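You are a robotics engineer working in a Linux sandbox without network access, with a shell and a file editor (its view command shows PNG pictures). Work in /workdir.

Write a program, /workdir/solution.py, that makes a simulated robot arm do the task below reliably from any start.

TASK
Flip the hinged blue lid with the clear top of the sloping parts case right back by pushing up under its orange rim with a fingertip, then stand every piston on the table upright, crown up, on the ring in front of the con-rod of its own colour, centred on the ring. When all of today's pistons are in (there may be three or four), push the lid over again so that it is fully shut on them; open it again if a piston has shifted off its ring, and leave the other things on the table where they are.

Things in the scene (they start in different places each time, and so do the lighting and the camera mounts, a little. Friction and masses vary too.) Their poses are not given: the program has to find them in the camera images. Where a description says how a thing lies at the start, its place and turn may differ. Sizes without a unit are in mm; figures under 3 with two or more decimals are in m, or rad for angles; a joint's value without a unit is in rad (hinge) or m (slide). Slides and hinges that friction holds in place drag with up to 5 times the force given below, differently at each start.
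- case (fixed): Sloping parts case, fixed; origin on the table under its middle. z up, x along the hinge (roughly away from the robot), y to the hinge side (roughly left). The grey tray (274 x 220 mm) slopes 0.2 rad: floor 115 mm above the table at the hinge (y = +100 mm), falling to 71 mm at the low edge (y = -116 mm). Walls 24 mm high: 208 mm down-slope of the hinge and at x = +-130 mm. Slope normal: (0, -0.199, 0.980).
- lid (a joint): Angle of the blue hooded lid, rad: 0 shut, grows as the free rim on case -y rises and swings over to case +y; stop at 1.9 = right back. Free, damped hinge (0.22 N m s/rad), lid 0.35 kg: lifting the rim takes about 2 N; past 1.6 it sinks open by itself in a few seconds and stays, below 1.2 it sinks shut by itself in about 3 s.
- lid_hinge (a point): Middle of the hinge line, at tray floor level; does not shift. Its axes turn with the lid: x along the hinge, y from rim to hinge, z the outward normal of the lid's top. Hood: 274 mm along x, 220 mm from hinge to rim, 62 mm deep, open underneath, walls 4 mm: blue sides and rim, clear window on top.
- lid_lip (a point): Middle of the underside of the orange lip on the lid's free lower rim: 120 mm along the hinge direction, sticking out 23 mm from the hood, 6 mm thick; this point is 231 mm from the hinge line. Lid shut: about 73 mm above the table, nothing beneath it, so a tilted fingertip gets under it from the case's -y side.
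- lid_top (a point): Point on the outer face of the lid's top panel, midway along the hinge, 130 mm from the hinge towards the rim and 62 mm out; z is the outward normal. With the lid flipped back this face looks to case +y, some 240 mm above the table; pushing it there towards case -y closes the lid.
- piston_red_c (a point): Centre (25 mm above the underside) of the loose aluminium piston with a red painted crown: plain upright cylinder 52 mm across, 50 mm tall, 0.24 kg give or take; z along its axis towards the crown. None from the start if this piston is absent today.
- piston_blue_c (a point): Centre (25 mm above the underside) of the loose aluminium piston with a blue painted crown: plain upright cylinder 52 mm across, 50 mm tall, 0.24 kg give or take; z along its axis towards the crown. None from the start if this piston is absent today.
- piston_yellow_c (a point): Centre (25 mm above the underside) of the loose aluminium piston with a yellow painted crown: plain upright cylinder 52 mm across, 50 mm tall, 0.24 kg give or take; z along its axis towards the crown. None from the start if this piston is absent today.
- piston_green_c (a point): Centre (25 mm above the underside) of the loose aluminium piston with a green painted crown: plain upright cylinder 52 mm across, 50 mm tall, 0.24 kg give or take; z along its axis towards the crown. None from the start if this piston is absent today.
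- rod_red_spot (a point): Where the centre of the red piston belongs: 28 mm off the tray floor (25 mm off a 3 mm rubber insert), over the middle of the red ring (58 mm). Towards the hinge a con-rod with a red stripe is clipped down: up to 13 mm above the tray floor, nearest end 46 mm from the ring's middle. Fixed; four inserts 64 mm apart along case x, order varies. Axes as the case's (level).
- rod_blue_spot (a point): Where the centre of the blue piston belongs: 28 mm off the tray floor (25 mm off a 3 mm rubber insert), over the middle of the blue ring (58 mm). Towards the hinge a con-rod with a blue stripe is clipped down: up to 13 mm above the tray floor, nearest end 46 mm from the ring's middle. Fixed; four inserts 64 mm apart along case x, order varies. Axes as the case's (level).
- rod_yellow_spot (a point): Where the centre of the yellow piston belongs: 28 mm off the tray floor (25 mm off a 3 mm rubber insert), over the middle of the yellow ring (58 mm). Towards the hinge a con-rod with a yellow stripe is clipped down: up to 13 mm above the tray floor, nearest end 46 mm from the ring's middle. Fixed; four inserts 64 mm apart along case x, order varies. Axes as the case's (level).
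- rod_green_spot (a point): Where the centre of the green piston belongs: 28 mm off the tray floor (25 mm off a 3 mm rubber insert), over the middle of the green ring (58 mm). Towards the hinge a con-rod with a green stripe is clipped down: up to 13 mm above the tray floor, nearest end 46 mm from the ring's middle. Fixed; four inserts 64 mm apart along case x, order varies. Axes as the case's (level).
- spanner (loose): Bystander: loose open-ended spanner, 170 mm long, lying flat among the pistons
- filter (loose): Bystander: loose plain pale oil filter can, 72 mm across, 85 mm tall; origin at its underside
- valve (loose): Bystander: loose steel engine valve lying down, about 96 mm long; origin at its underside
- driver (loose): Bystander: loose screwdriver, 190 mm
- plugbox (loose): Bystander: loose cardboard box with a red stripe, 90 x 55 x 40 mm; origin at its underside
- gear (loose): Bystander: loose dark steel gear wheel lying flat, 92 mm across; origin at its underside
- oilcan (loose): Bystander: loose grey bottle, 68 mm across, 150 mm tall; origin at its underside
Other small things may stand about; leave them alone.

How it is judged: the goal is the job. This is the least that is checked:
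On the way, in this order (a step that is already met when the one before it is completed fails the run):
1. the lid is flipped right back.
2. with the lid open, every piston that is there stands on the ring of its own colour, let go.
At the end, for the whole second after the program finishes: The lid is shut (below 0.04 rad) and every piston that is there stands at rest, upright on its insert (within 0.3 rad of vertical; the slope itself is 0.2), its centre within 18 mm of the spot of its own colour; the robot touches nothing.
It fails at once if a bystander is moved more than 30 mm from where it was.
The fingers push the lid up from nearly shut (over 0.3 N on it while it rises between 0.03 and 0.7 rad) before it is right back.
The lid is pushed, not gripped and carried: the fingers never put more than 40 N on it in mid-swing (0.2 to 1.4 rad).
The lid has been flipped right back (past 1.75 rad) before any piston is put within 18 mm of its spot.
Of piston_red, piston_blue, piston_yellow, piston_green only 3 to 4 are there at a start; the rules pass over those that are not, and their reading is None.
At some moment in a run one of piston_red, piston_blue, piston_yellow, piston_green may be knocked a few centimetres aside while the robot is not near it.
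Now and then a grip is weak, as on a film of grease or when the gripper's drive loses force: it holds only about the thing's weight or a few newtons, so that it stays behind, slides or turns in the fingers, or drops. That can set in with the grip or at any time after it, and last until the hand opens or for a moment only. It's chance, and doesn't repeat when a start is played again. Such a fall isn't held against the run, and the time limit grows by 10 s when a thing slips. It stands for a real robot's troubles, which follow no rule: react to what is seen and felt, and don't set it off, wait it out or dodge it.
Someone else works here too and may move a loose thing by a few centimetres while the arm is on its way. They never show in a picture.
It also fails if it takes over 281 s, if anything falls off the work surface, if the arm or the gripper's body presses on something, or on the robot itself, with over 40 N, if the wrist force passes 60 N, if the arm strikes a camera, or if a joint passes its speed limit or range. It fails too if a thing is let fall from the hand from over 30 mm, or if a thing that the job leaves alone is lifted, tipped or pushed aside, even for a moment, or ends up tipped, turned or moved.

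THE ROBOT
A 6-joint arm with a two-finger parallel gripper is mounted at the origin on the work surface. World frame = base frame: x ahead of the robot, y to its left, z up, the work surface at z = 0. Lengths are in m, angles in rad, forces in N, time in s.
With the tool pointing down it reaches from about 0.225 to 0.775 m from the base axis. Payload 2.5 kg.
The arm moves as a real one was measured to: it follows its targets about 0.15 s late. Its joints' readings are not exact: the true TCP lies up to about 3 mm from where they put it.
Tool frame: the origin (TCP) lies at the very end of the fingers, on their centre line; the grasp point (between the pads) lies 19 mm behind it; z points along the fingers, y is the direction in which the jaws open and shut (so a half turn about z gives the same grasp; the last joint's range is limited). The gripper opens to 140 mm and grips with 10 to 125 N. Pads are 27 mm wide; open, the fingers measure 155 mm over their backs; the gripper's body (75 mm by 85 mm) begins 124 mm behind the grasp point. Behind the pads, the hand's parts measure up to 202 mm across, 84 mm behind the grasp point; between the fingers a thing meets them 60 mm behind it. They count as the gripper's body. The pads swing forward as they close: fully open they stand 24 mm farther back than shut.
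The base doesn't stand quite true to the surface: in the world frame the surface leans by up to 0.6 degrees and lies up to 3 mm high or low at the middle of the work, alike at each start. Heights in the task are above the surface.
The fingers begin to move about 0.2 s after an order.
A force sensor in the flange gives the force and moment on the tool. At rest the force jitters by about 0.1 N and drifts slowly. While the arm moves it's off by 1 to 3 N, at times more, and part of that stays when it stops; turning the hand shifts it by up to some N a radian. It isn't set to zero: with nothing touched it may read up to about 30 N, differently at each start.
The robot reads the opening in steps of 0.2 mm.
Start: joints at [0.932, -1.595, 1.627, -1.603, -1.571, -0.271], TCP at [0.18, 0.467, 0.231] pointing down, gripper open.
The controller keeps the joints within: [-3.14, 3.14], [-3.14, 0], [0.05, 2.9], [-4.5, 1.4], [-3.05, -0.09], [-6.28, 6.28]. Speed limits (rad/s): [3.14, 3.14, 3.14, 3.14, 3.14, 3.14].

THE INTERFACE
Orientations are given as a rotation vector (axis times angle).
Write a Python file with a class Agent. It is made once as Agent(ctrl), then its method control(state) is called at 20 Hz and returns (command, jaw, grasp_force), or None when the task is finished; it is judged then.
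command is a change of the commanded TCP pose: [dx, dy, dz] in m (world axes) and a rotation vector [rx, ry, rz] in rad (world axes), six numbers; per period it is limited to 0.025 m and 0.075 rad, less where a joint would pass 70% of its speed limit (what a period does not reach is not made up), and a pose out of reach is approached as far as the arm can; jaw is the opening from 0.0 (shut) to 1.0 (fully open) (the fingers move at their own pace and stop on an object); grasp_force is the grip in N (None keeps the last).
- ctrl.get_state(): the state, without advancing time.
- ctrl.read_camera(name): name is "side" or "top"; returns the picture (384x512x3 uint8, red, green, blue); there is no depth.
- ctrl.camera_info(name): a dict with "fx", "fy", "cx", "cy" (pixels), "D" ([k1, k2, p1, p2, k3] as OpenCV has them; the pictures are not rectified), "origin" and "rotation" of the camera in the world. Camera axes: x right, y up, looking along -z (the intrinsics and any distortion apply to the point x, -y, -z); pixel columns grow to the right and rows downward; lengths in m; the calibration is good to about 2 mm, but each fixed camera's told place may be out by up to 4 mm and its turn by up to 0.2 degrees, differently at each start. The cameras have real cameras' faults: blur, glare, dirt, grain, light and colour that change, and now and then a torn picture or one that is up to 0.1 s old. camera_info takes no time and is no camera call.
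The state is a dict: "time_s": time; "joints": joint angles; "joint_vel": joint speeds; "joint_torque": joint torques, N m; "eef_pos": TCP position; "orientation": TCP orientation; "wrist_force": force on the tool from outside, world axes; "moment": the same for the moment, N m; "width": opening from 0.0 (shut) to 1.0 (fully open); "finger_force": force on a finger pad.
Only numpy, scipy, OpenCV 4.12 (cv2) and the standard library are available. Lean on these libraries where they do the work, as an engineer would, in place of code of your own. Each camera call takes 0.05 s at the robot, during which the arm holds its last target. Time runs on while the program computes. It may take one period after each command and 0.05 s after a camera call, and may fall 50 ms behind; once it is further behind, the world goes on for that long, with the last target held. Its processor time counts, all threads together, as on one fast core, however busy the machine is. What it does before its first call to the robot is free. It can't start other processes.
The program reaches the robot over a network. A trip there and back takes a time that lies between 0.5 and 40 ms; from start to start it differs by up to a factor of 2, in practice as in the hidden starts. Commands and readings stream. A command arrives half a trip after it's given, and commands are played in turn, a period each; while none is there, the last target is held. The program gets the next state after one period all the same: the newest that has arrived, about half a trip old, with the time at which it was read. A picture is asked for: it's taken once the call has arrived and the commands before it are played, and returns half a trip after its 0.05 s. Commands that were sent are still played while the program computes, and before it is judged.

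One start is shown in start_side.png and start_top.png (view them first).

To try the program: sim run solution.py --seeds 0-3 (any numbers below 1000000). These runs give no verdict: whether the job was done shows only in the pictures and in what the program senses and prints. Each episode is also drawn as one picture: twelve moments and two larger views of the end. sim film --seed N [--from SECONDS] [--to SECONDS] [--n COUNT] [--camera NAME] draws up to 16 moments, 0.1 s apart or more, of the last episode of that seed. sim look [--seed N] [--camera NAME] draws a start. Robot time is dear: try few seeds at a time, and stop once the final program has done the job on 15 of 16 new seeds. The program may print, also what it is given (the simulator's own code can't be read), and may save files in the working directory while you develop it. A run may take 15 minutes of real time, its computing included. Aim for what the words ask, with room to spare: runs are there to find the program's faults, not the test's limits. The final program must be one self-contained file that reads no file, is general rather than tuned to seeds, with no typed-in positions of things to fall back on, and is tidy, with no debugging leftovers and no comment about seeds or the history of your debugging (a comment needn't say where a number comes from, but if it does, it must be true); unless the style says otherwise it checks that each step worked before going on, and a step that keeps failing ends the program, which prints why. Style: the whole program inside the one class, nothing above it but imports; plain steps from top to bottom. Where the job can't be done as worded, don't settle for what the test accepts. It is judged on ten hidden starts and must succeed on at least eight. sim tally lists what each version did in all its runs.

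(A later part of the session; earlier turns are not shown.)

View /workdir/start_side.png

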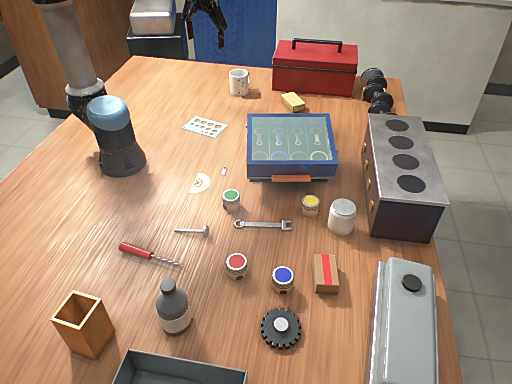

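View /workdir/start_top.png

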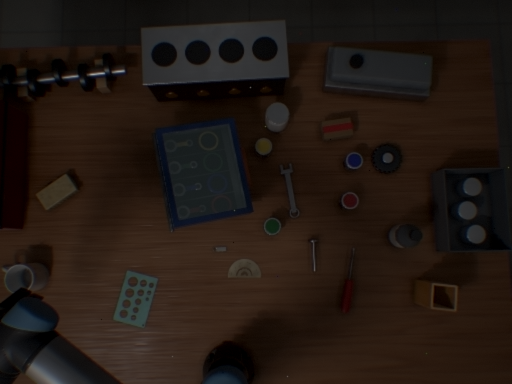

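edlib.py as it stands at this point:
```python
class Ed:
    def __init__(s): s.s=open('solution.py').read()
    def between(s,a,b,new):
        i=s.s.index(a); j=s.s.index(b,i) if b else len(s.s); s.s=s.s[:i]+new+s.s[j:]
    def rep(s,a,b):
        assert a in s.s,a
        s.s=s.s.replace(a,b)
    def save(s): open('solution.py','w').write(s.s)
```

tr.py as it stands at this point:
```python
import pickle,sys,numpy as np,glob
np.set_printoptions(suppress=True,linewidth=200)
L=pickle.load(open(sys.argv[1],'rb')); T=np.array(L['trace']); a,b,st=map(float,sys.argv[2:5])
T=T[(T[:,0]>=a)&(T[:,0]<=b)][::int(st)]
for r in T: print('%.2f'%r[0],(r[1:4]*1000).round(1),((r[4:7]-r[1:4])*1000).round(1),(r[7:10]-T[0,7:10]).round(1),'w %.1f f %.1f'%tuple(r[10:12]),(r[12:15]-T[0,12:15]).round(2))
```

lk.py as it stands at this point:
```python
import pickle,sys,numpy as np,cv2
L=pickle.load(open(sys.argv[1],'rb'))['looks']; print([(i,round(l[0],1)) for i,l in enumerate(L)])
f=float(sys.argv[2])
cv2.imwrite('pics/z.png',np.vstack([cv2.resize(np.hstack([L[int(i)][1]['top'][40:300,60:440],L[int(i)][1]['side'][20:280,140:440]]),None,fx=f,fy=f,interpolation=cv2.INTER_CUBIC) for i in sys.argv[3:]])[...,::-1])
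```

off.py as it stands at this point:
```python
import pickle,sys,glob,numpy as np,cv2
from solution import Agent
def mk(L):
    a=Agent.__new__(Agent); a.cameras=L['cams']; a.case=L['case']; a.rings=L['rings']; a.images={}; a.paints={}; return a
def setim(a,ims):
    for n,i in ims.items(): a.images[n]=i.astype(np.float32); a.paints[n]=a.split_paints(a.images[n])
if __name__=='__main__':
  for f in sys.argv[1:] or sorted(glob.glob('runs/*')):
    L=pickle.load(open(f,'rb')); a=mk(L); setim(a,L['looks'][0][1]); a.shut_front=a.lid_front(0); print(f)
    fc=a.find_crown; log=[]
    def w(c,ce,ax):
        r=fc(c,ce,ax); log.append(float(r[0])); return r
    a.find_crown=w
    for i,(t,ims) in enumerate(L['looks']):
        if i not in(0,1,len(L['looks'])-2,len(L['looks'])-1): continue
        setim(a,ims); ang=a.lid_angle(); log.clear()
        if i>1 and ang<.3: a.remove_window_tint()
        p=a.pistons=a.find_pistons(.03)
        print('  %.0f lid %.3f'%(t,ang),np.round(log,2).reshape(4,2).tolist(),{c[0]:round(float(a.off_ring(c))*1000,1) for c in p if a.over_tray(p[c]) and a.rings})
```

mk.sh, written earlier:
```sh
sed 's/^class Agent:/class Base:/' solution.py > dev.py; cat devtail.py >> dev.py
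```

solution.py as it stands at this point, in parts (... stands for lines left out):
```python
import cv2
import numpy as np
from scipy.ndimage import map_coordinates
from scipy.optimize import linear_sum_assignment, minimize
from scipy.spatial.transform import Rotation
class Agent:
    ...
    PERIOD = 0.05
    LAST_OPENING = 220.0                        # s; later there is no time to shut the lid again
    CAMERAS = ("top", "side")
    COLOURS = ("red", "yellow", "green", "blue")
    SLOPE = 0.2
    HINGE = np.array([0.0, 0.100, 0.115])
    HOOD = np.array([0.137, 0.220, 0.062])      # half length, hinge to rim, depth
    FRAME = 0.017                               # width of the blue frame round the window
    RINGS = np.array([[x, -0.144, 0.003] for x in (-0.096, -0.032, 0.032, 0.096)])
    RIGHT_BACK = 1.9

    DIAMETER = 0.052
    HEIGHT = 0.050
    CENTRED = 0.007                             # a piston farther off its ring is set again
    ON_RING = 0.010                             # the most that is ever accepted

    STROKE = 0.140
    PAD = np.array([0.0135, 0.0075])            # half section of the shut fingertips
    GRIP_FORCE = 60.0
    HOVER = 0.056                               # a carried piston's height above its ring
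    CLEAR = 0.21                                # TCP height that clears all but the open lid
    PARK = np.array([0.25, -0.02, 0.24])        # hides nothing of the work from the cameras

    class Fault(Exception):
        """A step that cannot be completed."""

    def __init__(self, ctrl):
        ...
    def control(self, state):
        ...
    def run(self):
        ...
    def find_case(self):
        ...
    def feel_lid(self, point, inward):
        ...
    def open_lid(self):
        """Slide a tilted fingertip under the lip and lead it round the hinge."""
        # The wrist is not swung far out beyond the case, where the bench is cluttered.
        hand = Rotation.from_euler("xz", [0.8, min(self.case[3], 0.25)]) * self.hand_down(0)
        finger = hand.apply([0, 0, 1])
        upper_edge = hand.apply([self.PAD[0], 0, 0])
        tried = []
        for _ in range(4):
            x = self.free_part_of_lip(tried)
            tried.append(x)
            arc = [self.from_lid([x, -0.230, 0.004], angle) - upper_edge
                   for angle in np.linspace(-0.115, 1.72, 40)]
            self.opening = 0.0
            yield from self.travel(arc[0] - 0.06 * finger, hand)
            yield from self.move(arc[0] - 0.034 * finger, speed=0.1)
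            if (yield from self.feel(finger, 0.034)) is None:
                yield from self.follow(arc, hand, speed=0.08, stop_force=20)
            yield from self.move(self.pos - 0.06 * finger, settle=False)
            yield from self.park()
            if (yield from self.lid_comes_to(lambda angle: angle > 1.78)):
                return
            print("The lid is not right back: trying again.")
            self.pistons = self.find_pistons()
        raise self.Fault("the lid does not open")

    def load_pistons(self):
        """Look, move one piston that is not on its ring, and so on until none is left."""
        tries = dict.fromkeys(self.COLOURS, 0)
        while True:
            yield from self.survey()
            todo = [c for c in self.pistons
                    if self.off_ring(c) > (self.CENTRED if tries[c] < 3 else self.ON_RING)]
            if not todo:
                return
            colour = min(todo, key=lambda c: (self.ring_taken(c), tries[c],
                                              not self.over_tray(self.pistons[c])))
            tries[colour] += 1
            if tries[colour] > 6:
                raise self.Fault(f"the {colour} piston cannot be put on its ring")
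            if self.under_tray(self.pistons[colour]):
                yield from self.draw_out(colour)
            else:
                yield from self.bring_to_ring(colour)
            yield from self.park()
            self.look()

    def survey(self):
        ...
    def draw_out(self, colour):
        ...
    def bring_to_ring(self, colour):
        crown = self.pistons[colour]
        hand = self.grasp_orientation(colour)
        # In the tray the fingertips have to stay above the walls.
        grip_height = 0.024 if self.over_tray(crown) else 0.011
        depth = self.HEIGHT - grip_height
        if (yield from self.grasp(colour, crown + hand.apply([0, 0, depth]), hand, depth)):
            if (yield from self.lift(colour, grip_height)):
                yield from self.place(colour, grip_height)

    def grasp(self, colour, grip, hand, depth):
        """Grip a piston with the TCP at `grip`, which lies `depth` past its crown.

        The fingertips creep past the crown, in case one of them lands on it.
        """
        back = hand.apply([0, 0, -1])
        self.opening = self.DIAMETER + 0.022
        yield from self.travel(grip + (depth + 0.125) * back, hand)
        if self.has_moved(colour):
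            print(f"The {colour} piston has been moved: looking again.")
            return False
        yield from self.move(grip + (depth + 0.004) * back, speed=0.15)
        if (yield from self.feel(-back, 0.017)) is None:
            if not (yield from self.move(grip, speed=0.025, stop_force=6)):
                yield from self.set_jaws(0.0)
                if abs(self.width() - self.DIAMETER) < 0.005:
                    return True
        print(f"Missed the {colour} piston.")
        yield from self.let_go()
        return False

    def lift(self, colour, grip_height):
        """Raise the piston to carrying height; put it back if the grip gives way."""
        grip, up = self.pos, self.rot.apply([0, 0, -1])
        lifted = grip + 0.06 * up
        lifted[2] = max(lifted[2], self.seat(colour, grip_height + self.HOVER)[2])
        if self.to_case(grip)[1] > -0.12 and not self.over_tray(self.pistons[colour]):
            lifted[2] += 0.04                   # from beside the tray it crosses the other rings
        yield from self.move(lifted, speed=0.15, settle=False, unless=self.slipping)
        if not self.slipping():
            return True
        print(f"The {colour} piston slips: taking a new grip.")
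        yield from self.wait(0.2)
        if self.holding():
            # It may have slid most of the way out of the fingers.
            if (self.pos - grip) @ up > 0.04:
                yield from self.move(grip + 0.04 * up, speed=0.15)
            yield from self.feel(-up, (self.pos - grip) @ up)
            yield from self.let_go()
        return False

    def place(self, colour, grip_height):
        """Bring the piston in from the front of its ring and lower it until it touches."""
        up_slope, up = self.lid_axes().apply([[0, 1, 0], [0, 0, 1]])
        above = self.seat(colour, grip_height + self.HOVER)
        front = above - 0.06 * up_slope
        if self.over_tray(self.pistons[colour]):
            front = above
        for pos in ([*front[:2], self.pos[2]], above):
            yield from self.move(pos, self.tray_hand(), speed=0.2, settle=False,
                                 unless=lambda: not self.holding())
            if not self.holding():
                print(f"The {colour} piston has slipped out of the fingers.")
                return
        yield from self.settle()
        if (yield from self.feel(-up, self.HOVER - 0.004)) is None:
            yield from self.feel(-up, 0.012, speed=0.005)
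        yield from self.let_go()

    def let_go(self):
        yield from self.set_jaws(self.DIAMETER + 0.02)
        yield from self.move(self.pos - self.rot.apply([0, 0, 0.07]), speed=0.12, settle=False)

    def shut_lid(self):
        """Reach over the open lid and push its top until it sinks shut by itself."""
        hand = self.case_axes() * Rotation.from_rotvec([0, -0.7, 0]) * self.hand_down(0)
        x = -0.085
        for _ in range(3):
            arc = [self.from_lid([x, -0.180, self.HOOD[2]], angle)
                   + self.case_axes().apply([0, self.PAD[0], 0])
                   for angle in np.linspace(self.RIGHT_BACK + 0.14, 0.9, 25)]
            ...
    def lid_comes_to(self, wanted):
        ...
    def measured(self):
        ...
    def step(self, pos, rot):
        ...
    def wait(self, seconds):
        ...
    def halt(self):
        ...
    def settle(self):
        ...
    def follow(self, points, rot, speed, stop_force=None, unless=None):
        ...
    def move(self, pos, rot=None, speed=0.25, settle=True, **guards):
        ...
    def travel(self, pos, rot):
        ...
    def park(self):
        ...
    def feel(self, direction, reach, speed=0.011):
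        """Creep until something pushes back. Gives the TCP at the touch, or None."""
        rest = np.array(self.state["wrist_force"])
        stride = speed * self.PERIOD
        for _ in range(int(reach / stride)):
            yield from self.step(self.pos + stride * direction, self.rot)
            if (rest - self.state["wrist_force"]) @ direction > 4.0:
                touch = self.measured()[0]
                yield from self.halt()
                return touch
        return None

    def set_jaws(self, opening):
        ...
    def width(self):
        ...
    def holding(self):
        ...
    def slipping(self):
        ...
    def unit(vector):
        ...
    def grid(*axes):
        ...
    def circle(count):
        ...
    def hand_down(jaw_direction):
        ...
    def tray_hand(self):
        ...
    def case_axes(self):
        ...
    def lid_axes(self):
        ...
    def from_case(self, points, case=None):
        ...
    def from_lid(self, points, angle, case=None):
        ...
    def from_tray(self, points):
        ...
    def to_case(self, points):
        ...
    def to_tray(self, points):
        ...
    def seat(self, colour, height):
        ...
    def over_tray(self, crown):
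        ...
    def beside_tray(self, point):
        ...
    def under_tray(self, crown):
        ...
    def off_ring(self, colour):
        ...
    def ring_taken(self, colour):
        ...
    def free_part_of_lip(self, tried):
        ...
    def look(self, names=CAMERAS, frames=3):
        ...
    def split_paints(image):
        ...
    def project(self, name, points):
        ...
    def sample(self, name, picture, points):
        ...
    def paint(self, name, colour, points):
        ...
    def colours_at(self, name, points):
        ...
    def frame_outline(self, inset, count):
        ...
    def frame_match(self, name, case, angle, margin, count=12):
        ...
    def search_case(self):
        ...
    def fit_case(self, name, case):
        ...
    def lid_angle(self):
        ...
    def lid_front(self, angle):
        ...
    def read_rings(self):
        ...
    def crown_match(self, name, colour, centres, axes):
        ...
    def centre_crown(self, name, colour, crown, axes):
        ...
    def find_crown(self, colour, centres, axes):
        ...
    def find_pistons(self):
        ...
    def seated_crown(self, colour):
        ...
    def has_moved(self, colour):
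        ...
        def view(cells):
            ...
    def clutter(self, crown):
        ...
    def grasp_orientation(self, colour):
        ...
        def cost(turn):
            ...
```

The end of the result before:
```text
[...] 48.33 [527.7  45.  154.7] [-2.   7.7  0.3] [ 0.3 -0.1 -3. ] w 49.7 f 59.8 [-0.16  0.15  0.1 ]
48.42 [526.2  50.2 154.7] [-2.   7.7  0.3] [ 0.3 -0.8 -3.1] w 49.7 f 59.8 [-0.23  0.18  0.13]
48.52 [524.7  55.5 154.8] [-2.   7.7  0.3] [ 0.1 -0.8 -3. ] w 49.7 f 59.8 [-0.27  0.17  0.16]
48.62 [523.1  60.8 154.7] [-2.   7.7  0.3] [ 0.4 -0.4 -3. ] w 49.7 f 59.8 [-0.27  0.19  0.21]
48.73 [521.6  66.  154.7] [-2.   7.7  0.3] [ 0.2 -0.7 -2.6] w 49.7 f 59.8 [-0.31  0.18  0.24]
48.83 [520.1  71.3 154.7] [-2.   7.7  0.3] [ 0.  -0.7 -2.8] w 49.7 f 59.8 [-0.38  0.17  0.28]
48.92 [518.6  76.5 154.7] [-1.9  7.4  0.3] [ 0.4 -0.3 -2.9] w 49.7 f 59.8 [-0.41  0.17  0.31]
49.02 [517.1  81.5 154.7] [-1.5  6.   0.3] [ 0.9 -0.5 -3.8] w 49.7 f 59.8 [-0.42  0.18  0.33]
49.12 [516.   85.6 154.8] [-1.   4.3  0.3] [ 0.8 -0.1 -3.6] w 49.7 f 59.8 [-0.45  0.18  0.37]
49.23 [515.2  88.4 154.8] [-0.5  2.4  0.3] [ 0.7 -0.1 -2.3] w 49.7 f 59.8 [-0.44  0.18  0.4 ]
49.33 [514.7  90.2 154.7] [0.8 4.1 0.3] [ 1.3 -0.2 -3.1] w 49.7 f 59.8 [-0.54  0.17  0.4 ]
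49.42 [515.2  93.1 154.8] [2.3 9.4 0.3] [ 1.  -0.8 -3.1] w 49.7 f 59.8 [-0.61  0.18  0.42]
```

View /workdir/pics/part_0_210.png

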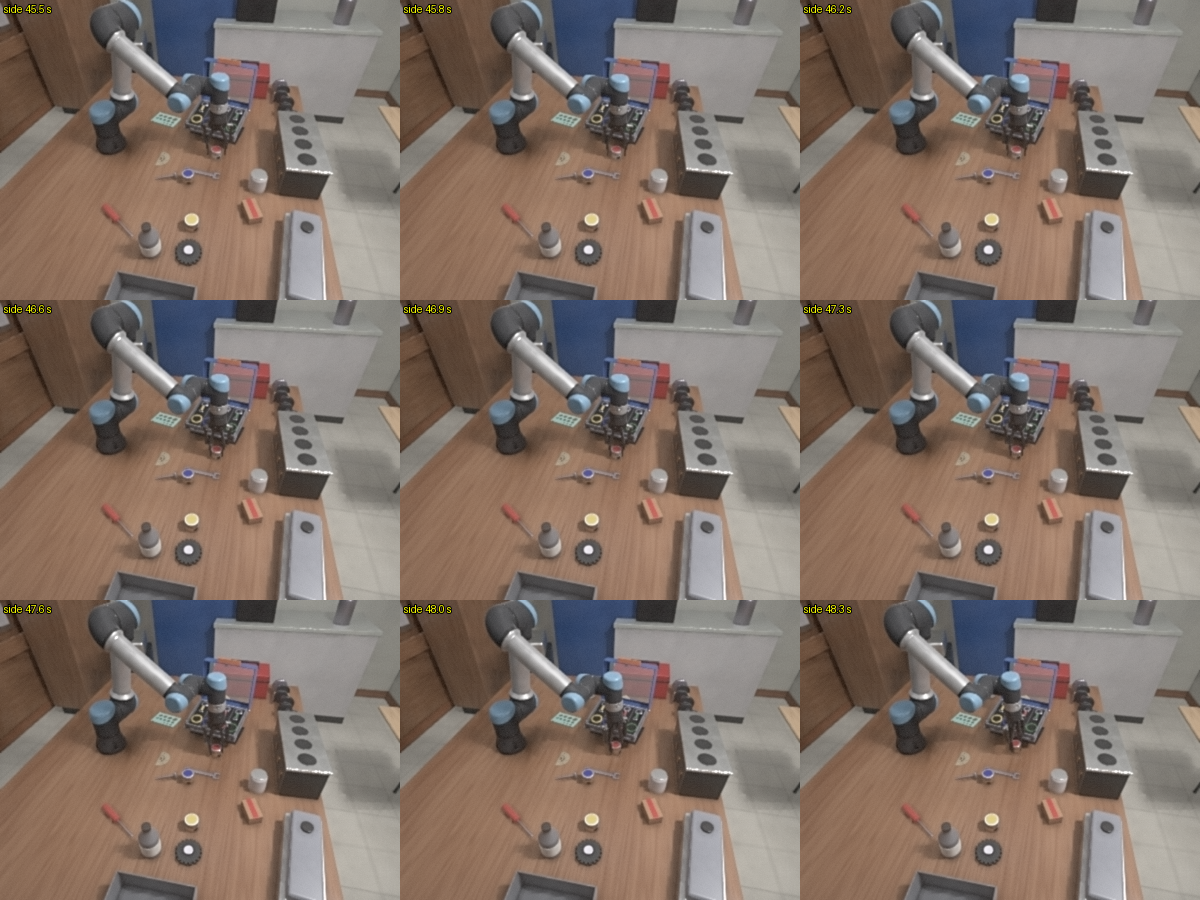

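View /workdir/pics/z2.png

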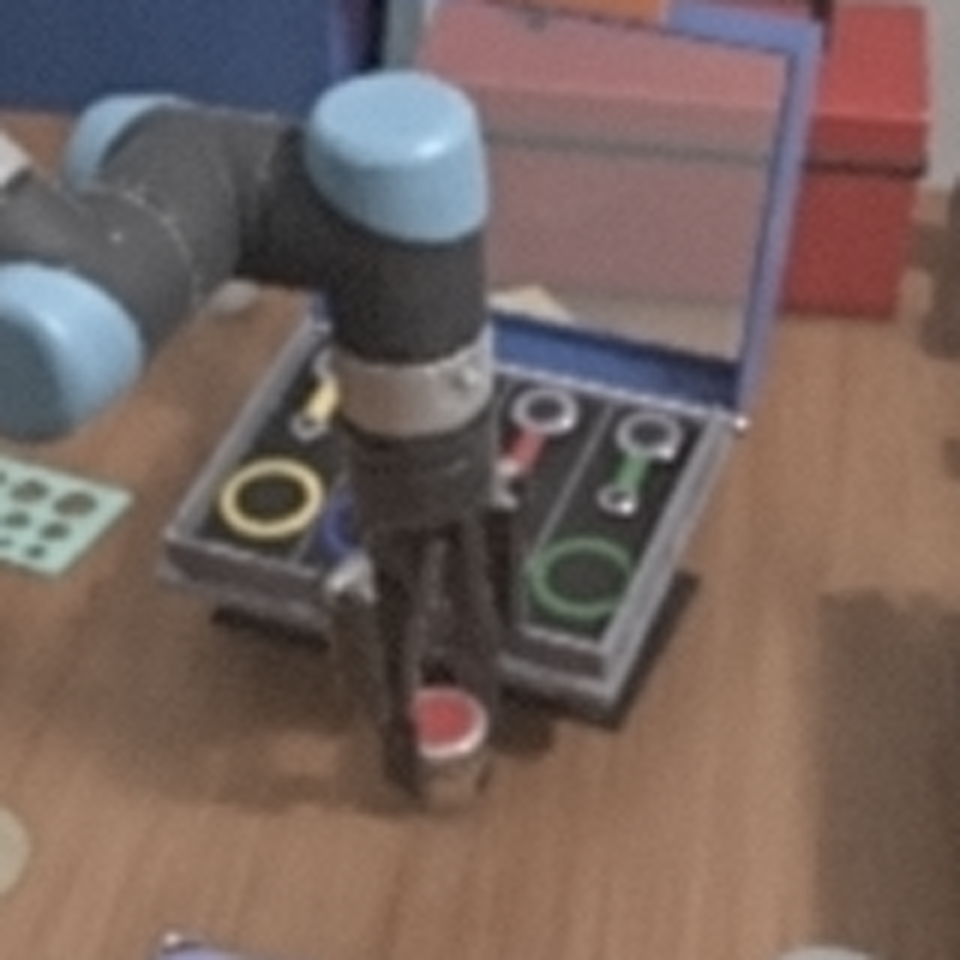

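```bash
cd /workdir; cat > ed7.py <<'E'
from edlib import Ed
e=Ed()
e.rep('''        yield from self.move(lifted, speed=0.15, settle=False, unless=self.slipping)
        if not self.slipping():
            return True
''','''        if not (yield from self.move(lifted, speed=0.15, settle=False, unless=self.slipping)):
            return True
''')
e.between("            yield from self.move(pos, self.tray_hand(), speed=0.2","    def let_go",'''            if (yield from self.move(pos, self.tray_hand(), speed=0.2, settle=False,
                                     unless=lambda: not self.holding())):
                print(f"The {colour} piston has slipped out of the fingers.")
                return False
        yield from self.settle()
        if (yield from self.feel(-up, self.HOVER - 0.004)) is None:
            yield from self.feel(-up, 0.012, speed=0.005)
        yield from self.let_go()
        return True

''')
e.rep('''        if (yield from self.grasp(colour, crown + hand.apply([0, 0, depth]), hand, depth)):
            if (yield from self.lift(colour, grip_height)):
                yield from self.place(colour, grip_height)
''','''        return ((yield from self.grasp(colour, crown + hand.apply([0, 0, depth]), hand, depth))
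                and (yield from self.lift(colour, grip_height))
                and (yield from self.place(colour, grip_height)))
''')
e.rep("The fingertips creep past the crown, in case one of them lands on it.","The fingers creep from the crown on, in case one of them lands on something.")
e.between("        if (yield from self.feel(-back, 0.017))",'        print(f"Missed','''        if (yield from self.feel(-back, depth + 0.004, speed=0.013)) is None:
            yield from self.set_jaws(0.0)
            if abs(self.width() - self.DIAMETER) < 0.005:
                return True
''')
e.rep('''        tries = dict.fromkeys(self.COLOURS, 0)
''','''        tries, set_down = dict.fromkeys(self.COLOURS, 0), dict.fromkeys(self.COLOURS, 0)
''')
e.rep("if tries[c] < 3 else","if set_down[c] < 2 else")
e.rep('''            else:
                yield from self.bring_to_ring(colour)
''','''            elif (yield from self.bring_to_ring(colour)):
                set_down[colour] += 1
''')
e.rep("CENTRED = 0.007                             # a piston farther off its ring is set again","CENTRED = 0.005                             # a piston farther off its ring is set once more")
e.rep("for _ in range(int(reach / stride)):","for _ in range(round(reach / stride)):")
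e.save()
E
python3 ed7.py; sh mk.sh; cat >> dev.py <<'E'
Dev=Agent
class Agent(Dev):
    n_place=0; faked=False; blind=False; shut=False
    def slipping(s):
        if not s.faked and s.state['eef_pos'][2]>.07: s.faked=True; s.p('FAKE slip'); return True
        return super().slipping()
    def place(s,c,h):
        s.n_place+=1; keep=s.rings[c].copy(); sg=-np.sign(keep[0])
        if s.n_place==2: s.rings[c]=keep+[sg*.024,.024,0]; s.p('FAKE offset',c)
        if s.n_place==4: s.rings[c]=keep+[sg*.004,-.028,0]; s.blind=True; s.p('FAKE offset, unseen',c)
        r=yield from super().place(c,h); s.rings[c]=keep; return r
    def off_ring(s,c): return 0 if s.blind and s.over_tray(s.pistons[c]) else super().off_ring(c)
    def shut_lid(s):
        s.blind=False; return (yield from super().shut_lid())
E
awk 'length>100' solution.py; sim run dev.py --seeds 212-213
```

```text
seed 212: ran (114.34 s, 8.92 s of it while the program computed)
  peaks (forces smoothed over 0.04 s; joint_speed as a share of its limit): {'wrist_N': 12.29, 'joint_speed': 0.33}
  printed:
    runs/r20354_756.pkl
    0.0 pistons {'r': [0.65, -0.095], 'y': [0.611, -0.333], 'b': [0.446, -0.318]}
    8.2 felt [ 0.  -0.  -1.1] [ 0.5627  0.2765 -0.0011 -0.0274]
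    13.1 felt [-2.7  0.  -0. ] [ 0.56    0.2766 -0.0011 -0.0274]
    19.7 felt [-0.   7.7  0. ] [ 5.602e-01  2.842e-01  4.000e-04 -2.740e-02]
    37.6 lid 1.800
    37.6 pistons {'r': [0.648, -0.092], 'y': [0.609, -0.329], 'b': [0.443, -0.314]}
    41.3 pick red False
    47.6 FAKE slip
    47.7 STOPPED [ 0.648 -0.092  0.079] {'unless': <bound method Agent.slipping of <program.Agent object at 0x7f596171fa10>>}
    The red piston slips: taking a new grip.
    57.3 pistons {'r': [0.648, -0.091], 'y': [0.609, -0.329], 'b': [0.443, -0.314]}
    61.4 pick yellow False
    77.2 touch [ -32.2 -144.1   17.7] w 49.4
    81.5 pistons {'r': [0.648, -0.091], 'y': ('T', 1.4, 1.8), 'b': [0.443, -0.314]}
    85.3 pick blue False
    92.2 FAKE offset blue
    96.7 touch [   7.9 -120.1   67.5] w 49.4
    100.6 pistons {'r': [0.648, -0.091], 'y': ('T', 0.2, -0.4)}
    102.5 pistons {'r': [0.648, -0.091], 'y': ('T', 0.1, -0.2)}
    104.3 pistons {'r': [0.648, -0.091], 'y': ('T', 0.3, -0.4)}
    106.2 pistons {'r': [0.648, -0.091], 'y': ('T', 0.1, -0.3)}
    108.4 pistons {'r': [0.648, -0.091], 'y': ('T', 0.2, -0.4)}
    110.5 pistons {'r': [0.648, -0.091], 'y': ('T', 0.2, -0.3)}
    Stopped at 113 s: a piston is missing; in sight are ['red', 'yellow']
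seed 213: ran (213.02 s, 9.42 s of it while the program computed)
  peaks (forces smoothed over 0.04 s; joint_speed as a share of its limit): {'wrist_N': 52.12, 'joint_speed': 0.35}
  printed:
    runs/r20354_272.pkl
    0.0 pistons {'r': [0.451, -0.314], 'g': [0.623, -0.085], 'b': [0.476, -0.086]}
    8.5 felt [ 0.  -0.  -0.6] [ 0.5757  0.1546 -0.0006 -0.4378]
    14.2 felt [ 4.1 -0.   0. ] [ 0.5795  0.1529 -0.0006 -0.4378]
    20.2 felt [-0.  2.  0.] [ 5.803e-01  1.547e-01 -2.000e-04 -4.378e-01]
    38.0 lid 1.920
    38.0 pistons {'r': [0.455, -0.315], 'g': [0.627, -0.081], 'b': [0.48, -0.086]}
    41.3 pick red False
    47.6 FAKE slip
    47.7 STOPPED [ 0.455 -0.315  0.079] {'unless': <bound method Agent.slipping of <program.Agent object at 0x7f55f7387a10>>}
    The red piston slips: taking a new grip.
    57.1 pistons {'r': [0.456, -0.316], 'g': [0.627, -0.081], 'b': [0.48, -0.087]}
    60.6 pick green False
    75.6 touch [ -96.2 -144.1   15.8] w 49.7
    79.5 pistons {'r': [0.456, -0.316], 'g': ('T', -0.3, 1.4), 'b': [0.48, -0.086]}
    82.5 pick blue False
    89.5 FAKE offset blue
    97.1 touch [   7.8 -120.2   15.5] w 49.7
    101.3 pistons {'r': [0.456, -0.316], 'g': ('T', -0.3, 1.4), 'b': ('T', -24.7, 25.1)}
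    104.3 pick blue False
    116.7 touch [  31.8 -144.2   27.6] w 49.0
    120.9 pistons {'r': [0.455, -0.316], 'g': ('T', -0.2, 1.6), 'b': ('T', -0.3, 1.5)}
    123.9 pick red False
    130.9 FAKE offset, unseen red
    139.2 touch [ -28.1 -172.1   16.7] w 49.7
    143.2 pistons {'r': ('T', 3.9, -26.7), 'g': ('T', -0.3, 1.4), 'b': ('T', -0.3, 1.5)}
    158.2 lid 0.000
    158.2 pistons {'r': ('T', 3.8, -26.9), 'g': ('T', -0.9, 2.1), 'b': ('T', -0.1, 1.0)}
    Off its ring under the lid: red.
    177.6 lid 1.920
    177.6 pistons {'r': ('T', 3.9, -26.9), 'g': ('T', -0.3, 1.6), 'b': ('T', -0.3, 1.5)}
    180.8 pick red False
    193.0 touch [ -32.1 -144.1   27.9] w 49.0
    197.0 pistons {'r': ('T', 0.4, 0.3), 'g': ('T', -0.2, 1.5), 'b': ('T', -0.3, 1.5)}
    211.2 lid 0.000
    Done: the lid is shut on blue, green, red, none more than 2 mm off the middle of its ring.
seed 212 drawn, picture: /workdir/pics/film_40_212.png
seed 213 drawn, picture: /workdir/pics/film_40_213.png
2 run
```

```bash
cd /workdir; python3 - <<'E'
import pickle,numpy as np
T=np.array(pickle.load(open('runs/r20354_272.pkl','rb'))['trace']); F=T[:,7:10]; d=np.linalg.norm(F[8:]-F[:-8],axis=1); i=np.where(d>18)[0]+8; print([(float(round(T[k,0],1)),round(d[k-8])) for k in i])
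E
python3 tr.py runs/r20354_272.pkl 53 54.5 1; python3 lk.py runs/r20354_756.pkl 2 -1
```

View /workdir/pics/z.png

```text
[(7.7, 20), (8.1, 20), (139.5, 61), (139.6, 55), (139.6, 58), (139.7, 56), (139.7, 54), (139.8, 52), (139.8, 52), (139.9, 52), (140.0, 30), (140.1, 51), (140.1, 49), (140.2, 49), (140.2, 49), (140.3, 53), (140.3, 50), (140.4, 52), (140.4, 37)]
53.03 [ 455.2 -315.3   10.8] [0. 0. 0.] [0. 0. 0.] w 72.0 f 0.0 [0. 0. 0.]
53.08 [ 455.2 -315.3   10.8] [-0.   0.   0.7] [-0.2 -0.4  0.2] w 72.0 f 0.0 [-0.01 -0.02  0.  ]
53.13 [ 455.2 -315.2   10.9] [ 0.  -0.1  2.1] [-0.2  0.1 -0.1] w 72.0 f 0.0 [-0.01 -0.    0.  ]
53.18 [ 455.2 -315.2   11.3] [ 0.1 -0.   3.8] [-0.3  0.2 -0.1] w 72.0 f 0.0 [-0.   -0.    0.01]
53.23 [ 455.1 -315.2   12.3] [ 0.1 -0.1  5.8] [-0.3  0.5  0. ] w 72.0 f 0.0 [ 0.   -0.    0.01]
53.28 [ 455.1 -315.2   13.9] [ 0.1 -0.1  7.8] [-0.4  0.1 -0.9] w 72.0 f 0.0 [-0.01  0.01  0.02]
53.33 [ 455.1 -315.2   16.2] [ 0.1 -0.1  9.9] [ 0.1 -0.1 -0.2] w 72.0 f 0.0 [ 0.   -0.01  0.01]
53.38 [ 455.2 -315.2   19.2] [ 0.1 -0.1 12. ] [ 0.3 -0.2 -0.9] w 72.0 f 0.0 [0. 0. 0.]
53.43 [ 455.2 -315.2   22.9] [ 0.1 -0.1 14.2] [ 0.6 -0.2 -1.1] w 72.0 f 0.0 [ 0.   -0.01  0.  ]
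53.48 [ 455.2 -315.2   27.3] [ 0.1 -0.  15.6] [ 0.5 -0.  -0.1] w 72.0 f 0.0 [ 0.   -0.   -0.01]
53.53 [ 455.2 -315.2   32.3] [ 0.  -0.  16.4] [ 0.3  0.8 -0.9] w 72.0 f 0.0 [-0.01 -0.02  0.01]
53.58 [ 455.2 -315.3   37.7] [ 0.   0.  16.8] [ 0.3  1.1 -0.2] w 72.0 f 0.0 [0.01 0.   0.  ]
53.63 [ 455.3 -315.3   43.4] [-0.   0.1 17. ] [0.3 2.2 0.3] w 72.0 f 0.0 [ 0.   -0.01 -0.02]
53.68 [ 455.3 -315.3   49.1] [-0.1  0.1 16.4] [-0.3  1.  -1. ] w 72.0 f 0.0 [-0.02 -0.02  0.01]
53.73 [ 455.3 -315.4   54.8] [-0.1  0.1 15.1] [ 0.3  0.8 -0.5] w 72.0 f 0.0 [-0.01 -0.01 -0.  ]
53.78 [ 455.4 -315.4   60.2] [-0.1  0.1 13.3] [-0.4  0.2  0.2] w 72.0 f 0.0 [-0.01 -0.02  0.01]
53.83 [ 455.3 -315.4   65. ] [-0.1  0.1 11.4] [-0.3  0.4 -0.4] w 72.0 f 0.0 [ 0.02 -0.01 -0.  ]
53.88 [ 455.3 -315.4   69.2] [-0.1  0.1  9.4] [0.2 0.2 0.3] w 72.0 f 0.0 [-0.01 -0.01 -0.  ]
53.93 [ 455.4 -315.4   72.8] [-0.1  0.1  7.3] [ 0.   0.7 -0.1] w 72.0 f 0.0 [-0.01 -0.   -0.  ]
53.98 [ 455.3 -315.4   75.6] [-0.1  0.1  5.2] [ 0.7  1.1 -0.1] w 72.0 f 0.0 [ 0.01 -0.02  0.  ]
54.03 [ 455.3 -315.4   77.8] [-0.1  0.1  4.5] [1.  0.7 0.5] w 72.0 f 0.0 [-0.01 -0.01 -0.  ]
54.08 [ 455.3 -315.3   79.4] [-0.1  0.1  5.8] [ 1.1  0.4 -0.2] w 72.0 f 0.0 [ 0.   -0.02  0.01]
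54.13 [ 455.2 -315.3   81.1] [0.  0.  8.5] [ 0.5  0.7 -0.1] w 72.0 f 0.0 [ 0.   -0.01 -0.02]
54.18 [ 455.2 -315.2   83.5] [ 0.1 -0.1 12. ] [0.3 0.9 0.2] w 72.0 f 0.0 [ 0.01  0.01 -0.01]
54.23 [ 455.1 -315.2   86.9] [ 0.1 -0.1 15.9] [0.8 1.1 0. ] w 72.0 f 0.0 [-0.   -0.01 -0.01]
54.28 [ 455.1 -315.1   91.5] [ 0.1 -0.1 20.1] [-0.4  0.1 -0.1] w 72.0 f 0.0 [-0.  0.  0.]
54.33 [ 455.1 -315.2   97.6] [ 0.1 -0.1 24.3] [-0.1  0.4 -0.7] w 72.0 f 0.0 [ 0.   -0.01  0.01]
54.38 [ 455.2 -315.2  105.1] [ 0.  -0.  28.5] [ 0.5  1.1 -0.9] w 72.0 f 0.0 [ 0.   -0.01 -0.01]
54.43 [ 455.2 -315.3  114. ] [ 0.   0.  31.4] [-0.2  0.5  0.1] w 72.0 f 0.0 [ 0.01  0.   -0.01]
54.48 [ 455.3 -315.4  124.1] [-0.1  0.1 33. ] [-0.6  0.5 -1.9] w 72.0 f 0.0 [-0.01 -0.01 -0.01]
[(0, 0.0), (1, 37.6), (2, 41.3), (3, 57.3), (4, 61.4), (5, 81.5), (6, 85.3), (7, 100.6), (8, 102.5), (9, 104.3), (10, 106.2), (11, 108.4), (12, 110.5), (13, 112.7)]
```

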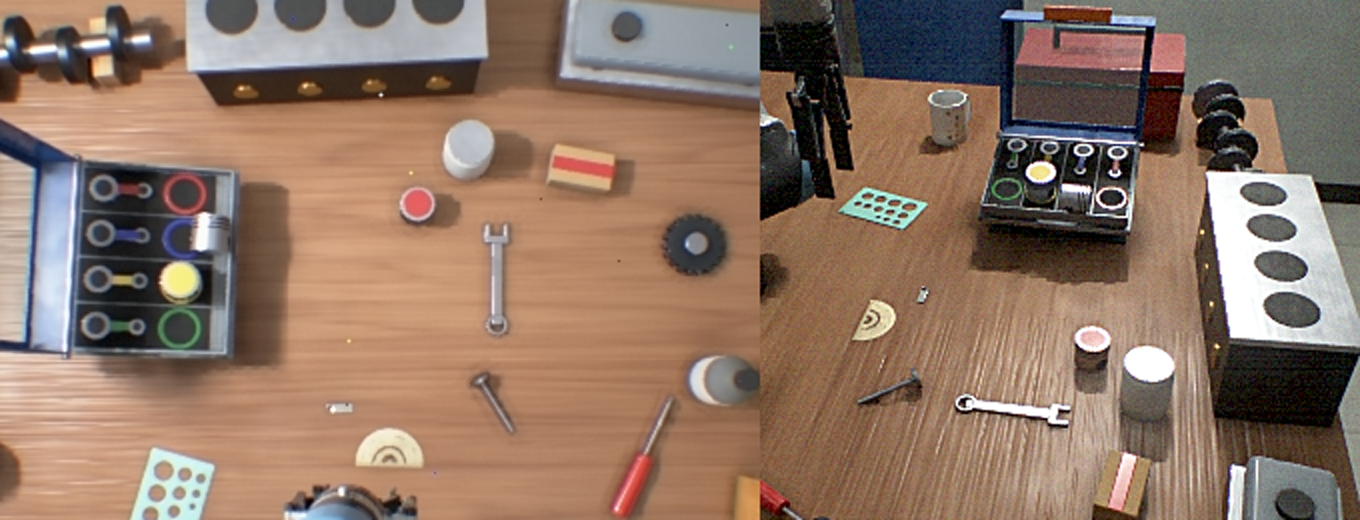

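```bash
cd /workdir; cat > ed8.py <<'E'
from edlib import Ed
e=Ed()
e.between("        yield from self.wait(0.2)\n        if self.holding():","    def let_go",'''        yield from self.wait(0.2)
        if self.holding():
            yield from self.put_back(grip)
        return False

    def place(self, colour, grip, grip_height):
        """Bring the piston in from the front of its ring and lower it until it touches."""
        up_slope, up = self.lid_axes().apply([[0, 1, 0], [0, 0, 1]])
        lifted, hand = self.pos, self.rot
        above = self.seat(colour, grip_height + self.HOVER)
        front = above if self.over_tray(self.pistons[colour]) else above - 0.06 * up_slope
        front = [*front[:2], lifted[2]]
        for pos in (front, above):
            if (yield from self.move(pos, self.tray_hand(), speed=0.2, settle=False,
                                     unless=lambda: not self.holding())):
                print(f"The {colour} piston has slipped out of the fingers.")
                return False
        yield from self.settle()
        touch = yield from self.feel(-up, self.HOVER - 0.004)
        if touch is None:
            yield from self.feel(-up, 0.012, speed=0.005)
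        elif self.holding() and (above - touch) @ up < self.HOVER - self.SLIDE:
            print(f"Something stands on the {colour} ring: taking its piston back.")
            yield from self.follow([above, front], self.rot, speed=0.1)
            yield from self.move(lifted, hand, speed=0.2)
            yield from self.put_back(grip)
            return False
        yield from self.let_go()
        return True

    def put_back(self, grip):
        """Lower the piston to where it was gripped; it may hang lower in the fingers by now."""
        up = self.rot.apply([0, 0, -1])
        if (self.pos - grip) @ up > self.SLIDE:
            yield from self.move(grip + self.SLIDE * up, speed=0.15)
        yield from self.feel(-up, (self.pos - grip) @ up)
        yield from self.let_go()

''')
e.between("        return ((yield from self.grasp","    def grasp(",'''        grip = crown + hand.apply([0, 0, depth])
        return ((yield from self.grasp(colour, grip, hand, depth))
                and (yield from self.lift(colour, grip, grip_height))
                and (yield from self.place(colour, grip, grip_height)))

''')
e.rep("def lift(self, colour, grip_height):","def lift(self, colour, grip, grip_height):")
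e.rep("grip, up = self.pos, self.rot.apply([0, 0, -1])\n        lifted = grip + 0.06 * up","lifted = grip - self.rot.apply([0, 0, 0.06])")
e.rep("    HOVER = 0.056 ","    SLIDE = 0.04                                # the most a piston can slide and still be held\n    HOVER = 0.056 ")
e.rep("lambda angle: angle > 1.78","lambda angle: angle > 1.75")
e.save()
E
python3 ed8.py; python3 - <<'E'
import os,sys; os.chdir('/workdir'); sys.path.insert(0,'.')
from off import *
for fn in sorted(glob.glob('runs/r2*')):
    L=pickle.load(open(fn,'rb')); a=mk(L); setim(a,L['looks'][0][1]); a.shut_front=a.lid_front(0); o=[]
    for t,ims in L['looks']: setim(a,ims); o.append(round(float(a.lid_angle()),2))
    print(o)
L=pickle.load(open('runs/r20354_756.pkl','rb')); a=mk(L); setim(a,L['looks'][3][1])
rim = a.grid(np.linspace(-0.12, 0.12, 9), [-.22], [0.025, 0.035, 0.045]); blue = np.vstack([rim, a.frame_outline(.0085, 6)])
for n in a.CAMERAS: print(n,[round(float(a.paint(n,'lid',a.from_lid(blue,x)).mean()),2) for x in np.arange(1.6,2.05,.04)])
E
sh mk.sh; cat >> dev.py <<'E'
Dev=Agent
class Agent(Dev):
    n_place=0
    def place(s,c,g,h):
        s.n_place+=1; keep=s.rings[c].copy()
        if s.n_place==1: s.first=c
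        if s.n_place==2: s.rings[c]=s.rings[s.first]+[.03,0,0]*np.sign(keep-s.rings[s.first]); s.p('FAKE blocked',c)
        r=yield from super().place(c,g,h); s.rings[c]=keep; return r
E
awk 'length>100' solution.py; sim run dev.py --seeds 212
```

```text
[0.0, 1.92, 1.92, 1.92, 1.92, 1.92, 1.88, 1.92, 1.88, 1.92, 1.92, 1.92, 0.0, 1.92, 1.92, 1.92, 0.0]
[0.0, 1.8, 1.88, 1.8, 1.8, 1.8, 1.8, 1.8, 1.8, 1.8, 1.8, 1.8, 1.8, 1.8]
top [0.1, 0.11, 0.13, 0.17, 0.21, 0.24, 0.25, 0.29, 0.28, 0.2, 0.07, -0.09]
side [0.19, 0.28, 0.36, 0.4, 0.41, 0.39, 0.33, 0.24, 0.17, 0.14, 0.16, 0.18]
seed 212: ran (155.01 s, 6.53 s of it while the program computed)
  peaks (forces smoothed over 0.04 s; joint_speed as a share of its limit): {'wrist_N': 12.28, 'joint_speed': 0.33}
  printed:
    runs/r20919_756.pkl
    0.0 pistons {'r': [0.65, -0.095], 'y': [0.611, -0.333], 'b': [0.446, -0.318]}
    8.2 felt [ 0.  -0.  -1.1] [ 0.5627  0.2765 -0.0011 -0.0274]
    13.1 felt [-2.7  0.  -0. ] [ 0.56    0.2766 -0.0011 -0.0274]
    19.7 felt [0.  7.8 0. ] [ 5.602e-01  2.842e-01  4.000e-04 -2.740e-02]
    37.5 lid 1.800
    37.5 pistons {'r': [0.648, -0.092], 'y': [0.609, -0.329], 'b': [0.443, -0.314]}
    41.0 pick red False
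    55.9 touch [  95.9 -144.1   16.1] w 49.7
    60.6 pistons {'r': ('T', 0.7, -0.0), 'y': [0.609, -0.329], 'b': [0.443, -0.314]}
    64.5 pick yellow False
    71.5 FAKE blocked yellow
    75.8 touch [  65.9 -144.1   67.5] w 49.4
    Something stands on the yellow ring: taking its piston back.
    90.2 pistons {'r': ('T', 0.7, -0.0), 'y': [0.609, -0.327], 'b': [0.443, -0.314]}
    93.9 pick blue False
    109.8 touch [  31.8 -144.1   17.4] w 49.4
    114.2 pistons {'r': ('T', 0.7, -0.0), 'y': [0.609, -0.327], 'b': ('T', 2.6, 2.1)}
    118.6 pick yellow False
    134.5 touch [ -32.2 -144.1   17.7] w 49.4
    138.8 pistons {'r': ('T', 0.7, -0.0), 'y': ('T', 2.1, 1.9), 'b': ('T', 2.6, 2.1)}
    153.2 lid 0.000
    Done: the lid is shut on blue, red, yellow, none more than 4 mm off the middle of its ring.
seed 212 drawn, picture: /workdir/pics/film_41_212.png
1 run
```

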